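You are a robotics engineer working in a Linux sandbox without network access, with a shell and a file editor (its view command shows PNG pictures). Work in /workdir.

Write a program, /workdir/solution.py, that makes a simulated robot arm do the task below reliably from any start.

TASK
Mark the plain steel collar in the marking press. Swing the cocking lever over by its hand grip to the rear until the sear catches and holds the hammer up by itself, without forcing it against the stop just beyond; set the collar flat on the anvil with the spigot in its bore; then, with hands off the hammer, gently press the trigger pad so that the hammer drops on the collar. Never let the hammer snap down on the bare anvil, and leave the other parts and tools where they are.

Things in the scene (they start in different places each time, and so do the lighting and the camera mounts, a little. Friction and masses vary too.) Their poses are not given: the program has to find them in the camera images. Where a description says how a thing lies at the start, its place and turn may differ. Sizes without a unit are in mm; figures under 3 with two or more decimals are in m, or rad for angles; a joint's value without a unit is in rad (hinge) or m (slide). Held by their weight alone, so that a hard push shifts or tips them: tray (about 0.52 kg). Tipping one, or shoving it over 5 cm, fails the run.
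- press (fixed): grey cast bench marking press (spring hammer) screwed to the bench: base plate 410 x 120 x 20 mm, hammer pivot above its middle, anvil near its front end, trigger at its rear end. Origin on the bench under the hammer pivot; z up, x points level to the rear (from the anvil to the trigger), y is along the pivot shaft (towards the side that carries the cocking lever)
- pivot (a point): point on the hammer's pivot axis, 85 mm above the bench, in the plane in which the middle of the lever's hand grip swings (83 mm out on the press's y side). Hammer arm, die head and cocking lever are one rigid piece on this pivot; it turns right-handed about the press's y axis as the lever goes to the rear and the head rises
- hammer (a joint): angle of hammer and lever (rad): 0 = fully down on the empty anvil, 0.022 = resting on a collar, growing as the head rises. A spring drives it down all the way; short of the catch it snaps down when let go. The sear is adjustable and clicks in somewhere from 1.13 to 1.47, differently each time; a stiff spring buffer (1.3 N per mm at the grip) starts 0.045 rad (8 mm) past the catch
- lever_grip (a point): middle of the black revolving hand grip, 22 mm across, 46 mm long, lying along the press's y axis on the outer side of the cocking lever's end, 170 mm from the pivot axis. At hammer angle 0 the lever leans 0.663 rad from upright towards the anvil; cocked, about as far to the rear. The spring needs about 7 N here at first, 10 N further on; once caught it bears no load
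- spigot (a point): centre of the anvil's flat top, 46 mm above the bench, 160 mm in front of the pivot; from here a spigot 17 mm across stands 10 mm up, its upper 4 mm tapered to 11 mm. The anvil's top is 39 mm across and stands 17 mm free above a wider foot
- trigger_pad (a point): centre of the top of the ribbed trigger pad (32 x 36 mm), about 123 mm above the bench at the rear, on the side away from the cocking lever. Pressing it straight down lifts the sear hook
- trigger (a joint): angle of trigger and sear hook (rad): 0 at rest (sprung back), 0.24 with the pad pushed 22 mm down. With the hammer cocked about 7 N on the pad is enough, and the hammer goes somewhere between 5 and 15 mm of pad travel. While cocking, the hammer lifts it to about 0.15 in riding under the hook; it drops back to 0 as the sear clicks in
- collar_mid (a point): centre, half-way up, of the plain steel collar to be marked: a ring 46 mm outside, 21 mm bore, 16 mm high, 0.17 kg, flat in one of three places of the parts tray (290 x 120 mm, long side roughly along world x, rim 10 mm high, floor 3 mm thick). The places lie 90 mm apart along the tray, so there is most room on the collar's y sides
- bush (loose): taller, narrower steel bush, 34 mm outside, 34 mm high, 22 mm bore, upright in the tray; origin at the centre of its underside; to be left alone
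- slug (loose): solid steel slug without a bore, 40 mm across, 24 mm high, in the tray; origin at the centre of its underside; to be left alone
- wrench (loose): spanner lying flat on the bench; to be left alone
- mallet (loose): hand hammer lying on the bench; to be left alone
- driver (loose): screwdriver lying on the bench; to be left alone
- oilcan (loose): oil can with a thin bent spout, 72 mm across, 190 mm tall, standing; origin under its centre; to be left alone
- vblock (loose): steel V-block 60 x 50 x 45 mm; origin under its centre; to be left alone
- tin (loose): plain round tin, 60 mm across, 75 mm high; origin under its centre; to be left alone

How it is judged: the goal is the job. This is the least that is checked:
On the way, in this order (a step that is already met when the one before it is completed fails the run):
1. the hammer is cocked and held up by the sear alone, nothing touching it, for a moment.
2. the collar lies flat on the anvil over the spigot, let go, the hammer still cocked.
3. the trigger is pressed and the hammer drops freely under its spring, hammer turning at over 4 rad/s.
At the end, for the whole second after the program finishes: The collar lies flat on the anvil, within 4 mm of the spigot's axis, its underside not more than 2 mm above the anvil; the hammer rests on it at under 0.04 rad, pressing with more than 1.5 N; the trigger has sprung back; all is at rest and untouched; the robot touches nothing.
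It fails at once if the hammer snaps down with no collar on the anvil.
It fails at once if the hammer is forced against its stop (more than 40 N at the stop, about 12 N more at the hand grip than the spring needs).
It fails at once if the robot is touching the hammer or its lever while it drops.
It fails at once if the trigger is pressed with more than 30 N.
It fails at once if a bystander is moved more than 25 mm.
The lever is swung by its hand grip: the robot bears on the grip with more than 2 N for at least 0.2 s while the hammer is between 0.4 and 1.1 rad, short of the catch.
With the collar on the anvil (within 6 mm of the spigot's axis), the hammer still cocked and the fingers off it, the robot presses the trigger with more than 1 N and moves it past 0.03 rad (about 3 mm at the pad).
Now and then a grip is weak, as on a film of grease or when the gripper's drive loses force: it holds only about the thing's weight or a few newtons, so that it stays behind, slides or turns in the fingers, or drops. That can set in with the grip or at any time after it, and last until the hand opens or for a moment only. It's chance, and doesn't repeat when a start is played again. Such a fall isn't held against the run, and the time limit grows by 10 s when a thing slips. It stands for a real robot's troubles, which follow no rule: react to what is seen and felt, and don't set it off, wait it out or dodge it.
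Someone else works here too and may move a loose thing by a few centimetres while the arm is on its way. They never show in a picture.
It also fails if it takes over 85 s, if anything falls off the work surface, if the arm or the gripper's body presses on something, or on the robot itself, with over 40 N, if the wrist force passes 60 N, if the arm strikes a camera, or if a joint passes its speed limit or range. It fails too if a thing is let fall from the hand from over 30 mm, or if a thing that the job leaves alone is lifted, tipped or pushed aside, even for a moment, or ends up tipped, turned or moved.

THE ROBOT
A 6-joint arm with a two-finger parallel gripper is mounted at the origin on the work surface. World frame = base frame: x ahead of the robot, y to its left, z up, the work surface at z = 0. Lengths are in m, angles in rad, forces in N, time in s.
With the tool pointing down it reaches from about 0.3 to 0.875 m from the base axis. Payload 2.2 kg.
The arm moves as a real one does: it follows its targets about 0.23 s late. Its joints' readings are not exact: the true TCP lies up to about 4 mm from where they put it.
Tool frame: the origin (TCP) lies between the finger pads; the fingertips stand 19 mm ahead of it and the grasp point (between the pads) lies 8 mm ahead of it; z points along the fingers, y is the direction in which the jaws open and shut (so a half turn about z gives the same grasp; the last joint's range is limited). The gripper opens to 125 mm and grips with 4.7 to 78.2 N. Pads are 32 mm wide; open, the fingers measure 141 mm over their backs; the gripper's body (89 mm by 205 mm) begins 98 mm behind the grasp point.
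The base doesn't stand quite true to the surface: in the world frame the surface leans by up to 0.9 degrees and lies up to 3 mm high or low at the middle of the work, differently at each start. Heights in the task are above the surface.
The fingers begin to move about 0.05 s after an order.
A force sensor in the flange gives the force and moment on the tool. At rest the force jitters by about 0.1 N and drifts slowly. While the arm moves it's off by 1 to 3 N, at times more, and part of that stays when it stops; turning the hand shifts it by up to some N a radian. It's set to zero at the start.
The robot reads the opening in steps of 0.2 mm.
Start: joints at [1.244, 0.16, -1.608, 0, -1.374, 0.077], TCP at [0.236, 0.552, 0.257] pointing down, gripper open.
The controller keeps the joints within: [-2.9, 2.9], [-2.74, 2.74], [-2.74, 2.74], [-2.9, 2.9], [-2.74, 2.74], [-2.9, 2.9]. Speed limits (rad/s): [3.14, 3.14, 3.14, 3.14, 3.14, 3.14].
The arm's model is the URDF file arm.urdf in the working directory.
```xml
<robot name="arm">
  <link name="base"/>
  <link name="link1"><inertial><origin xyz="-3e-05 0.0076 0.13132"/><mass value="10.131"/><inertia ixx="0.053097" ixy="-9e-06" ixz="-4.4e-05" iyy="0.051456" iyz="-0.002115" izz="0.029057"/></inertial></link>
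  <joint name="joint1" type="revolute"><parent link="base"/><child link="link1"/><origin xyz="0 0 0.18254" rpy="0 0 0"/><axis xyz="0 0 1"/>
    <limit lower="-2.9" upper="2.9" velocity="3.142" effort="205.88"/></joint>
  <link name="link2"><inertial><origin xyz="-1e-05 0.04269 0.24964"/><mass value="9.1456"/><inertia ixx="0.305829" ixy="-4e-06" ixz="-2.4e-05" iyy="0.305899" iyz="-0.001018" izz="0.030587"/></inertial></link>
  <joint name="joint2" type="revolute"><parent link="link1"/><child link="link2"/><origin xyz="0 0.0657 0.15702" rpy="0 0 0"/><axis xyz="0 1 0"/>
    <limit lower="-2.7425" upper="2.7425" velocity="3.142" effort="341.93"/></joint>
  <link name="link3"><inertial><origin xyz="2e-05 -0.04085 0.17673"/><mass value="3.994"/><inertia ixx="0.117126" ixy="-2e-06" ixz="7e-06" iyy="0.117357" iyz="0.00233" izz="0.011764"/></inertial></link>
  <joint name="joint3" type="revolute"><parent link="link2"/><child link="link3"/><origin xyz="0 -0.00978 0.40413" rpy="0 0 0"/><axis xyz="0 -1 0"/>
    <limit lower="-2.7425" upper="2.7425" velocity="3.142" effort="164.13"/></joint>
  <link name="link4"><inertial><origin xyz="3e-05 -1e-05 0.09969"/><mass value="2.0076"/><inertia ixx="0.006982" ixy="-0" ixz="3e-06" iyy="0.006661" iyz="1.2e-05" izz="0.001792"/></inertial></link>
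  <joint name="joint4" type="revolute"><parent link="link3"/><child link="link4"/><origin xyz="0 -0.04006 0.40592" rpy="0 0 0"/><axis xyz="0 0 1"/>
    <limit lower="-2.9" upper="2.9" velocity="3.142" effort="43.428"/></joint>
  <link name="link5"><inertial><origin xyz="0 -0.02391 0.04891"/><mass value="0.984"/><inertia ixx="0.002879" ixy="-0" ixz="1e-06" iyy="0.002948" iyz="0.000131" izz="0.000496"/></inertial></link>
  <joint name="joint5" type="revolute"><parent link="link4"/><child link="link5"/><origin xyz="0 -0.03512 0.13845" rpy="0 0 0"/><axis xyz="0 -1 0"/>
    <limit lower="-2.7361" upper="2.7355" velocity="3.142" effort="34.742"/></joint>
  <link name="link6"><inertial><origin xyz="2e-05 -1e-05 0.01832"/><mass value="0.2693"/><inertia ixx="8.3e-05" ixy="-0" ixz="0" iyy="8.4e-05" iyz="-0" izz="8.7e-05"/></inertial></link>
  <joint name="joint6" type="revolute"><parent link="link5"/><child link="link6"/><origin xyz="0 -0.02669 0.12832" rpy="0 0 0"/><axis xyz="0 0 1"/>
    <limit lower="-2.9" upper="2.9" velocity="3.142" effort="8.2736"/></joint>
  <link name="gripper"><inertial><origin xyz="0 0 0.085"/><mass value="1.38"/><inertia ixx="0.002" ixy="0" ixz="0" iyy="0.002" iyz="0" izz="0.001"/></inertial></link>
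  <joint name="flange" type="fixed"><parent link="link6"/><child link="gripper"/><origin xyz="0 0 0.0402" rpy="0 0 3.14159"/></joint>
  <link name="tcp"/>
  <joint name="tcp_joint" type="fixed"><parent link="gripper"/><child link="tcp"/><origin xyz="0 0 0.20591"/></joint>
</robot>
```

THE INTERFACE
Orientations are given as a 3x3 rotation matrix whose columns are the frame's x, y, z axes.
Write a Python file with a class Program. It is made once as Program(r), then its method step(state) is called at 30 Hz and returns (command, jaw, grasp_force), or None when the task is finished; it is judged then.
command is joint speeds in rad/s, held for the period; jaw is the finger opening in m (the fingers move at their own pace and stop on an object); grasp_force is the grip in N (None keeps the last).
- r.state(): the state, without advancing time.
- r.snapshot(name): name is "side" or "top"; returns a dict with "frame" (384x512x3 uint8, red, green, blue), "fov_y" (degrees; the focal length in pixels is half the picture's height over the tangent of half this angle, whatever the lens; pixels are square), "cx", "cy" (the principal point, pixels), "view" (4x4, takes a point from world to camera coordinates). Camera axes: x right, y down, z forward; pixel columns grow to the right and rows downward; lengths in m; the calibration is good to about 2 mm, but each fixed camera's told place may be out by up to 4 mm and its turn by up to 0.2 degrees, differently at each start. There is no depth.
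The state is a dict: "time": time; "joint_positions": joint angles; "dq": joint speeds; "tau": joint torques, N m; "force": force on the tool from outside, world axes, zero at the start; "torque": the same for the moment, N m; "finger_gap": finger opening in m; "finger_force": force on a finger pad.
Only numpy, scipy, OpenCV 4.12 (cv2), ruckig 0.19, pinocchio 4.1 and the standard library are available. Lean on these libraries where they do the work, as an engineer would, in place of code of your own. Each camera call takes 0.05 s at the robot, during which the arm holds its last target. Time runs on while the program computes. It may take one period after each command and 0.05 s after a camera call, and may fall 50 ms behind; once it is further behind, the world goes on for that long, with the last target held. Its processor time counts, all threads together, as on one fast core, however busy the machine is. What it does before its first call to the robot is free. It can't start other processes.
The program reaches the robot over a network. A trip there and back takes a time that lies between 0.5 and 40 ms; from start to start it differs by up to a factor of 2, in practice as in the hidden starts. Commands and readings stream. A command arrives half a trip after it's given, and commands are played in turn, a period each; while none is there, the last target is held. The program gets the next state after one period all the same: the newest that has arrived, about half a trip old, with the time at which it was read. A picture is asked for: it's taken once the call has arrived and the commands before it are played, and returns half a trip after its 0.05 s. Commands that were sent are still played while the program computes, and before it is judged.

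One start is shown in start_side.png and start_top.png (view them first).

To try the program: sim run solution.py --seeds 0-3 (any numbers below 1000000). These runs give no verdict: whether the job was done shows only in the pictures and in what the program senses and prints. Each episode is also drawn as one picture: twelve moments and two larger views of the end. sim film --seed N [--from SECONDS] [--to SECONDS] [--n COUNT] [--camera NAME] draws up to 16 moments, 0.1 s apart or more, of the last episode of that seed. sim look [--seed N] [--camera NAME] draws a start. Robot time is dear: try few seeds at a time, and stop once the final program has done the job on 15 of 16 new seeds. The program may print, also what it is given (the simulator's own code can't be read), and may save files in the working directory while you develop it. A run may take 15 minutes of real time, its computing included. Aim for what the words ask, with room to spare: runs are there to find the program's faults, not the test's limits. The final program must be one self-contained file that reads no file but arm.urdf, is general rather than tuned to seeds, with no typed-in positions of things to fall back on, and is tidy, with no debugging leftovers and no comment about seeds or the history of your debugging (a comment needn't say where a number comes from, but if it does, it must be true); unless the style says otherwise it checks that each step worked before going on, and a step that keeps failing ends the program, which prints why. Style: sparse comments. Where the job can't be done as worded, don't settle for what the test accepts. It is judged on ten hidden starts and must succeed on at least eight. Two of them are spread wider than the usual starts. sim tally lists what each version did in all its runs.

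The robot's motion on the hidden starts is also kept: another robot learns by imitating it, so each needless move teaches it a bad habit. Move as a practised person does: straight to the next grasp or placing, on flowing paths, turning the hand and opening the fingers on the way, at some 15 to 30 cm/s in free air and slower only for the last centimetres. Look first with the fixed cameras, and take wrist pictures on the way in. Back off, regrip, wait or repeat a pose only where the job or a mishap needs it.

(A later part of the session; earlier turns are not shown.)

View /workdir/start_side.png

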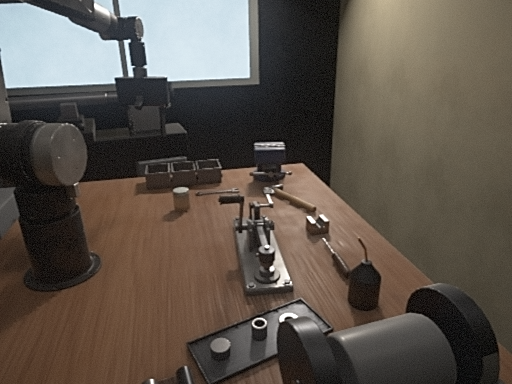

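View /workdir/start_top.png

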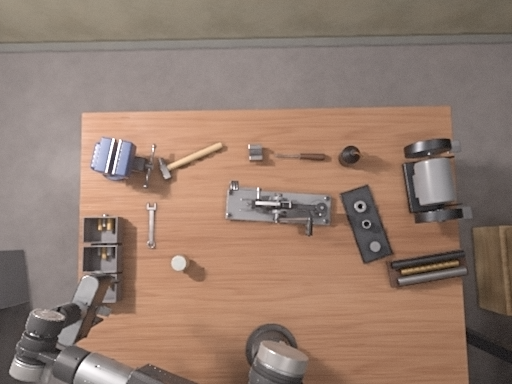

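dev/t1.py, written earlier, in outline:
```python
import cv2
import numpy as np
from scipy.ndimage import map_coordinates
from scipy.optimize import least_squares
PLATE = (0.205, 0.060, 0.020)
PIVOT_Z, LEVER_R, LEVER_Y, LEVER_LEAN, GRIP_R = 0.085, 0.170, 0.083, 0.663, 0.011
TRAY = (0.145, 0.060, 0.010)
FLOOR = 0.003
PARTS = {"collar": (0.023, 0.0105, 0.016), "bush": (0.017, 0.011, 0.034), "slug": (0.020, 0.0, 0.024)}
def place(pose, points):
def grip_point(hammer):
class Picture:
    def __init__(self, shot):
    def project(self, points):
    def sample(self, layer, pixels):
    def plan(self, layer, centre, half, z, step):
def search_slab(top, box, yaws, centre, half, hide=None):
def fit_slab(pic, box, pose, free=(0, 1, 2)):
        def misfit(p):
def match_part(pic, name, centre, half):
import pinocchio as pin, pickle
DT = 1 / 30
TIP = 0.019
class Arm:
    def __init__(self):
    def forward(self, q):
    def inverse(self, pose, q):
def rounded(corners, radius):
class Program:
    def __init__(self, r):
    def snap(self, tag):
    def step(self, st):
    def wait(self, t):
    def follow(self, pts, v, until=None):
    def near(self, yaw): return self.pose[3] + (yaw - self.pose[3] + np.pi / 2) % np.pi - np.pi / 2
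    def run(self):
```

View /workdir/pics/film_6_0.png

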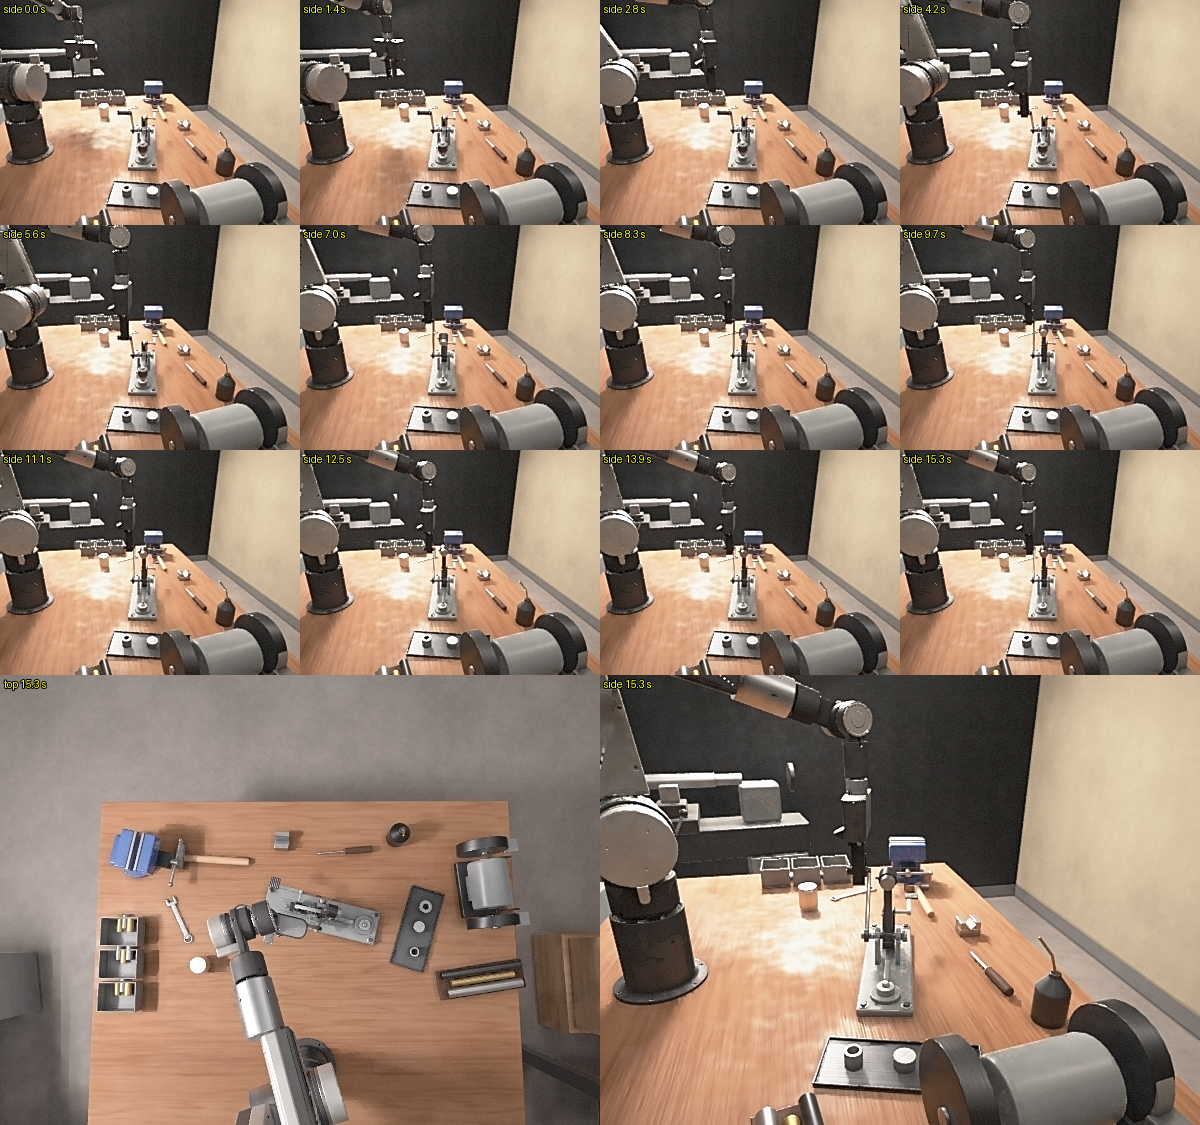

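```bash
cd /workdir; cat > dev/p2.py <<'E'
import pickle,sys; sys.path.insert(0,'dev')
from t1 import *
np.set_printoptions(precision=2,suppress=True,linewidth=200)
q0=np.array([1.244, 0.16, -1.608, 0, -1.374, 0.077]);rows=[];arm=Arm()
for f in sys.argv[1:]:
    log,shots,p=pickle.load(open(f,'rb'))
    Q=np.array([l[4] for l in log]);M=np.array([l[1]['joint_positions'] for l in log]);Q=Q-Q[0]+q0
    for i in list(range(0,12,2))+list(range(12,len(log),12)):
        print(log[i][0],'%.2f'%log[i][1]['time'],(M[i]-Q[i])*1e3,(M[i]-Q[max(i-7,0)])*1e3,log[i][1]['dq'])
    r=[]
    for tag,t,s,st in shots[1:]:
        T=arm.forward(np.array(st['joint_positions'])).copy()
        for sh in (t,s):
            P=Picture(sh);im=cv2.resize(sh['frame'],None,fx=5,fy=5,interpolation=cv2.INTER_CUBIC)
            W=lambda a:(P.project(np.array(a)@T.rotation.T+T.translation)*5+2).astype(np.int32)
            for z in (-.09,-.17): cv2.polylines(im,[W([[a*.0445,b*.1025,z] for a,b in((1,1),(1,-1),(-1,-1),(-1,1))])],True,(0,255,0))
            for y in (-1,1): cv2.polylines(im,[W([[a*.016,y*st['finger_gap']/2,z] for a,z in((1,.019),(1,-.09),(-1,-.09),(-1,.019))])],True,(255,0,0))
            c=W([0,0,-.09]);r.append(cv2.getRectSubPix(im,(500,700),(float(c[0]),float(c[1]))))
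    rows.append(np.hstack(r))
cv2.imwrite('dev/t.png',np.vstack(rows)[...,::-1])
E
python3 dev/p2.py data/t1_5317.pkl data/t1_5961.pkl
```

View /workdir/dev/t.png

```text
 0.00 [-0.21  6.31 -9.73  2.42  0.59 -0.31] [-0.21  6.31 -9.73  2.42  0.59 -0.31] [ 0.    0.01 -0.01  0.   -0.    0.  ]
go 0.18 [  0.42  25.27  11.33   4.82 -17.4   -4.7 ] [-0.24  6.32 -9.74  2.4   0.59 -0.3 ] [-0.  0. -0.  0. -0. -0.]
go 0.25 [  5.29  34.45  20.06   4.83 -15.78 -10.05] [ -0.44   5.32 -11.59   2.41   2.61  -0.12] [-0.   -0.06 -0.07 -0.01  0.09  0.03]
go 0.32 [ 13.5   43.15  31.2    3.52 -11.1  -16.61] [ -0.35  -1.91 -16.85   1.1    7.74   1.85] [ 0.   -0.14 -0.08 -0.02  0.08  0.04]
go 0.38 [ 23.69  53.67  46.54   2.6   -6.78 -24.4 ] [-2.31  3.06 -5.36  2.6  -5.48  2.61] [-0.05 -0.18 -0.12 -0.01  0.05  0.07]
go 0.45 [ 33.97  67.13  62.94   1.66  -3.75 -32.58] [-3.35 -3.27 -8.32  1.66 -2.89  4.31] [-0.09 -0.23 -0.2  -0.01  0.03  0.1 ]
go 0.52 [ 43.86  80.35  76.79   1.19  -1.22 -39.47] [ -4.45  -7.19 -10.34   1.19  -1.63   5.27] [-0.14 -0.29 -0.27 -0.    0.02  0.14]
go 0.92 [ 72.21  93.34  81.54   0.39  14.3  -37.45] [-4.17 -5.32 -3.61  0.39  0.79 -0.22] [-0.3  -0.43 -0.38  0.   -0.04  0.18]
go 1.32 [ 95.11  78.69  59.51   0.4   23.32 -15.52] [-4.82 -5.5  -2.27  0.4   0.91 -1.85] [-0.4  -0.39 -0.29 -0.   -0.09  0.09]
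go 1.72 [120.77  53.52  34.38   0.41  24.57  10.88] [-5.6  -5.35 -1.48  0.41  1.57 -1.88] [-0.51 -0.29 -0.19  0.   -0.1  -0.02]
go 2.12 [141.68  17.28   6.89   0.43  16.69  31.74] [-5.7  -4.4  -0.65  0.43  2.55 -2.03] [-0.61 -0.14 -0.07 -0.   -0.07 -0.12]
go 2.52 [147.2  -24.43 -24.79   0.48   3.93  37.6 ] [-4.74 -3.99 -3.39  0.48  2.97 -0.73] [-0.65  0.02  0.06 -0.   -0.03 -0.16]
go 2.92 [134.59 -60.36 -51.17   0.44  -7.56  25.38] [-3.15 -3.96 -2.47  0.44  0.14  1.25] [-0.61  0.2   0.18  0.    0.03 -0.12]
go 3.32 [ 55.25 -60.35  25.98  -0.72 -81.92   4.71] [  3.8   -5.24 -14.53  -0.72  13.7    2.74] [-0.4   0.29 -0.01 -0.    0.3  -0.03]
go 3.72 [  1.13  -9.33   6.63  -0.19 -15.69   0.33] [ 1.13 -7.12  2.61 -0.19 -9.45  0.33] [-0.01  0.06 -0.06 -0.    0.13 -0.  ]
go 4.12 [ 0.18 -0.85  0.85 -0.28 -0.3  -0.2 ] [ 0.18 -0.85  0.85 -0.28 -0.3  -0.2 ] [-0.    0.01 -0.   -0.    0.    0.  ]
go 4.64 [-0.3   0.07  0.24 -0.29  0.29 -0.29] [-0.3   0.07  0.24 -0.29  0.29 -0.29] [-0. -0.  0. -0. -0.  0.]
touch 5.04 [-14.16   1.24   0.61  -0.04   0.62 -12.55] [-0.95  0.55  0.16 -0.04  0.38  0.66] [ 0.06 -0.   -0.    0.   -0.    0.05]
swing 5.44 [-10.12   2.78  -5.34  -2.89   7.73  -9.53] [-0.96  0.47 -1.66 -2.89  1.74 -0.37] [ 0.04 -0.01  0.02 -0.04 -0.04  0.04]
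swing 5.84 [-55.74   4.66 -18.56 -10.54  21.65 -52.24] [  1.31   0.09   0.05 -10.54  -1.54   4.81] [ 0.21 -0.03  0.07  0.   -0.1   0.21]
swing 6.24 [-61.62  -8.34 -16.57  -9.97   6.44 -59.11] [-1.18 -0.2  -1.63 -9.97 -0.35  1.33] [ 0.26  0.01  0.07 -0.   -0.06  0.26]
swing 6.64 [-59.29 -20.01 -12.29  -9.89 -11.42 -57.16] [-1.64 -0.21 -2.07 -9.89 -1.85  0.49] [ 0.25  0.07  0.06 -0.    0.01  0.25]
creep 7.04 [-26.42 -12.92  -5.26  -9.55 -14.19 -25.19] [-4.67 -1.12 -2.81 -9.55 -4.84 -3.44] [0.17 0.09 0.02 0.   0.06 0.16]
creep 7.44 [-9.41 -4.73 -2.98 -9.82 -8.98 -7.49] [-3.23 -1.02 -2.41 -9.82 -5.84 -1.31] [ 0.03  0.02  0.   -0.    0.01  0.03]
creep 7.84 [-8.95 -4.6  -2.92 -9.83 -9.37 -6.74] [-2.92 -0.77 -2.43 -9.83 -6.02 -0.71] [0.03 0.02 0.   0.   0.01 0.03]
creep 8.24 [ -9.13  -4.65  -2.98 -10.33 -10.19  -6.64] [ -3.26  -0.7   -2.59 -10.33  -6.63  -0.77] [0.02 0.02 0.   0.   0.01 0.03]
creep 8.64 [ -9.04  -4.69  -2.98 -10.39 -10.75  -6.47] [ -3.34  -0.63  -2.68 -10.39  -6.98  -0.77] [ 0.03  0.02  0.   -0.    0.01  0.03]
creep 9.04 [ -8.95  -4.73  -3.   -10.48 -11.32  -6.3 ] [ -3.43  -0.56  -2.78 -10.48  -7.36  -0.77] [0.02 0.02 0.   0.   0.02 0.02]
creep 9.44 [ -8.88  -4.76  -3.01 -10.58 -11.9   -6.13] [ -3.53  -0.49  -2.89 -10.58  -7.76  -0.77] [ 0.02  0.02  0.   -0.    0.01  0.02]
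creep 9.84 [ -8.66  -4.78  -2.98 -10.37 -12.28  -5.9 ] [ -3.49  -0.42  -2.95 -10.37  -7.95  -0.73] [0.02 0.02 0.   0.   0.02 0.02]
creep 10.24 [ -8.34  -4.8   -2.92 -10.14 -12.64  -5.65] [ -3.35  -0.35  -2.97 -10.14  -8.13  -0.66] [ 0.02  0.02 -0.   -0.    0.02  0.02]
creep 10.64 [ -8.16  -4.8   -2.75 -10.08 -13.3   -5.42] [ -3.35  -0.27  -2.89 -10.08  -8.62  -0.61] [0.02 0.02 0.   0.   0.02 0.02]
creep 11.04 [ -7.87  -4.8   -2.41  -9.84 -13.98  -5.13] [-3.25 -0.18 -2.65 -9.84 -9.12 -0.51] [0.02 0.02 0.   0.   0.02 0.02]
creep 11.44 [ -7.48  -4.76  -1.96  -9.39 -14.63  -4.8 ] [-3.04 -0.08 -2.29 -9.39 -9.61 -0.37] [0.02 0.02 0.   0.   0.02 0.02]
creep 11.84 [ -7.61  -4.74  -1.42  -9.47 -16.07  -4.64] [ -3.37   0.01  -1.83  -9.47 -10.91  -0.39] [ 0.02  0.02 -0.    0.    0.02  0.02]
creep 12.24 [ -7.81  -4.69  -0.8  -10.22 -18.09  -4.45] [ -3.76   0.12  -1.3  -10.22 -12.77  -0.4 ] [ 0.01  0.02 -0.   -0.01  0.01  0.02]
creep 12.64 [ -9.27  -4.22  -2.11 -14.55 -20.4   -4.42] [ -5.42   0.65  -2.71 -14.55 -14.93  -0.57] [ 0.01  0.03 -0.01 -0.02  0.02  0.01]
back 13.04 [ -0.3    3.15   0.09 -14.   -14.49   2.76] [ -0.3    3.15   0.09 -14.   -14.49   2.76] [-0.01 -0.01 -0.01  0.01  0.01 -0.02]
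back 13.44 [ -1.5    1.72  -0.86  -9.06 -11.18   0.85] [ -1.5    1.72  -0.86  -9.06 -11.18   0.85] [-0.02  0.   -0.01 -0.    0.   -0.01]
back 13.84 [-0.82  1.78 -0.71 -7.12 -9.71  0.84] [-0.82  1.78 -0.71 -7.12 -9.71  0.84] [-0. -0.  0.  0. -0. -0.]
 0.00 [-0.08  6.22 -9.78  2.52  0.56 -0.3 ] [-0.08  6.22 -9.78  2.52  0.56 -0.3 ] [-0.    0.01 -0.01  0.   -0.    0.  ]
go 0.23 [  1.2   24.35   9.76   5.06 -17.33  -3.13] [ -0.18   6.45 -10.11   2.54   0.48  -0.3 ] [-0.    0.01 -0.01  0.   -0.    0.  ]
go 0.29 [  8.05  30.95  16.05   4.98 -15.29  -4.78] [ -0.27   5.3  -11.56   2.47   2.51  -0.29] [-0.   -0.06 -0.06 -0.01  0.09  0.  ]
go 0.36 [ 19.06  36.04  23.41   3.67 -10.14  -6.17] [ -0.31  -1.62 -16.1    1.15   7.55   0.8 ] [-0.01 -0.13 -0.07 -0.02  0.08  0.02]
go 0.42 [32.16 42.38 33.94  2.79 -5.47 -7.8 ] [-3.15  4.31 -3.66  2.79 -5.94 -0.1 ] [-0.06 -0.16 -0.09 -0.02  0.05  0.03]
go 0.49 [45.68 51.04 45.19  1.77 -2.13 -9.26] [-4.7  -1.34 -5.94  1.77 -3.38  0.58] [-0.13 -0.18 -0.14 -0.01  0.03  0.03]
go 0.56 [58.51 59.49 54.32  1.3   0.4  -9.99] [-6.15 -4.68 -7.4   1.3  -2.06  0.85] [-0.19 -0.22 -0.2  -0.    0.01  0.04]
go 0.96 [87.82 58.07 50.17 -0.05 11.06  0.3 ] [-6.17 -3.36 -1.67 -0.05  1.47 -1.51] [-0.38 -0.28 -0.25 -0.   -0.03  0.01]
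go 1.36 [102.32  35.08  25.67  -0.07  13.63  15.22] [-6.13 -2.86 -0.45 -0.07  1.81 -1.05] [-0.45 -0.2  -0.14  0.   -0.05 -0.05]
go 1.76 [111.35   7.23  -0.22  -0.08  12.18  24.31] [-5.94 -2.3   0.26 -0.08  2.17 -0.81] [-0.5  -0.08 -0.03 -0.   -0.05 -0.1 ]
go 2.16 [111.88 -23.15 -29.12  -0.11   9.51  24.96] [-5.3  -3.17 -2.05 -0.11  2.41 -0.04] [-0.51  0.05  0.09  0.   -0.03 -0.11]
go 2.56 [103.8  -49.7  -49.74  -0.09   2.98  17.13] [-4.54 -2.43 -1.65 -0.09  2.15  0.93] [-0.48  0.17  0.19  0.   -0.03 -0.08]
go 2.96 [ 15.43 -35.41  37.56  -1.27 -68.65   2.65] [  6.59  -5.89 -11.99  -1.27  10.43   1.97] [-0.16  0.19 -0.15  0.01  0.33 -0.02]
go 3.36 [ 0.52 -3.04  3.   -0.82 -4.97 -0.03] [ 0.52 -3.04  3.   -0.82 -4.97 -0.03] [ 0.    0.02 -0.01 -0.    0.05 -0.  ]
go 3.76 [-0.08 -0.31  0.55 -0.25  0.1  -0.26] [-0.08 -0.31  0.55 -0.25  0.1  -0.26] [-0.  0. -0.  0.  0.  0.]
touch 4.28 [-3.33  0.62  0.76  0.03  0.28 -3.29] [-0.32  0.09  0.22  0.03  0.3  -0.28] [ 0.  0.  0. -0.  0.  0.]
touch 4.67 [-10.82   3.89  -0.28   0.06   3.18  -9.86] [-0.86  1.22 -0.02  0.06  0.26  0.1 ] [ 0.05 -0.01 -0.01  0.    0.    0.04]
swing 5.08 [-18.46   5.72  -6.57  -9.75  14.09 -15.09] [-3.73  0.14 -2.05 -9.75  3.99 -0.35] [ 0.03 -0.01  0.01  0.   -0.02  0.04]
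swing 5.47 [-50.5    8.38 -12.35  -9.98  22.61 -46.48] [-1.36  0.01 -1.74 -9.98  3.62  2.66] [ 0.2  -0.05  0.04  0.   -0.09  0.19]
swing 5.88 [-54.06  -1.61  -9.05  -9.72   8.91 -50.83] [-2.04  0.57 -2.37 -9.72  4.41  1.19] [ 0.22 -0.    0.03  0.   -0.04  0.22]
swing 6.28 [-52.4  -13.35  -4.72  -9.87  -7.38 -49.53] [-2.43 -0.92 -2.48 -9.87  2.81  0.43] [0.22 0.04 0.02 0.   0.02 0.22]
creep 6.67 [-15.8   -5.93  -2.67 -10.29  -4.27 -13.79] [ -8.75  -3.04  -2.81 -10.29  -1.25  -6.74] [ 0.08  0.03 -0.   -0.    0.03  0.09]
creep 7.08 [ -9.85  -4.03  -2.37 -10.95  -3.3   -6.46] [ -4.22  -1.53  -2.56 -10.95  -0.61  -0.83] [ 0.02  0.01 -0.   -0.    0.01  0.03]
creep 7.47 [ -9.49  -4.04  -2.02 -10.67  -4.03  -6.03] [ -3.98  -1.41  -2.29 -10.67  -1.13  -0.53] [ 0.02  0.01 -0.    0.    0.01  0.02]
creep 7.88 [ -9.24  -4.11  -1.55 -10.49  -5.02  -5.8 ] [ -3.87  -1.35  -1.89 -10.49  -1.92  -0.43] [ 0.02  0.01 -0.   -0.    0.01  0.02]
creep 8.28 [ -9.07  -4.16  -0.98 -10.34  -6.16  -5.55] [ -3.83  -1.28  -1.39 -10.34  -2.88  -0.31] [ 0.02  0.01 -0.    0.    0.01  0.02]
creep 8.68 [ -8.77  -4.21  -0.3  -10.03  -7.36  -5.27] [ -3.66  -1.21  -0.78 -10.03  -3.88  -0.17] [ 0.02  0.01  0.   -0.    0.01  0.02]
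creep 9.07 [ -8.69  -4.32  -0.11 -10.17  -8.2   -5.07] [ -3.74  -1.21  -0.67 -10.17  -4.53  -0.12] [ 0.01  0.01 -0.   -0.    0.01  0.02]
creep 9.47 [ -8.64  -4.35  -0.16 -10.1   -8.66  -4.93] [ -3.83  -1.12  -0.78 -10.1   -4.82  -0.12] [ 0.02  0.01 -0.    0.    0.01  0.02]
creep 9.88 [ -9.7   -4.39  -0.45 -13.09 -10.42  -4.83] [ -5.04  -1.06  -1.14 -13.09  -6.41  -0.18] [ 0.02  0.01 -0.   -0.01  0.01  0.02]
back 10.28 [ -0.03   0.05   3.25 -16.76 -12.09   6.14] [ -6.38  -0.98  -1.59 -16.76  -8.28  -0.21] [ 0.02  0.01 -0.01 -0.01  0.01  0.02]
back 10.68 [ -2.66   0.95  -0.89 -16.11  -7.07   1.51] [ -2.66   0.95  -0.89 -16.11  -7.07   1.51] [-0.    0.   -0.    0.    0.   -0.01]
back 11.07 [ -2.13   0.99  -1.58 -10.64  -3.91   0.7 ] [ -2.13   0.99  -1.58 -10.64  -3.91   0.7 ] [ 0.   -0.01  0.    0.01  0.   -0.  ]
```

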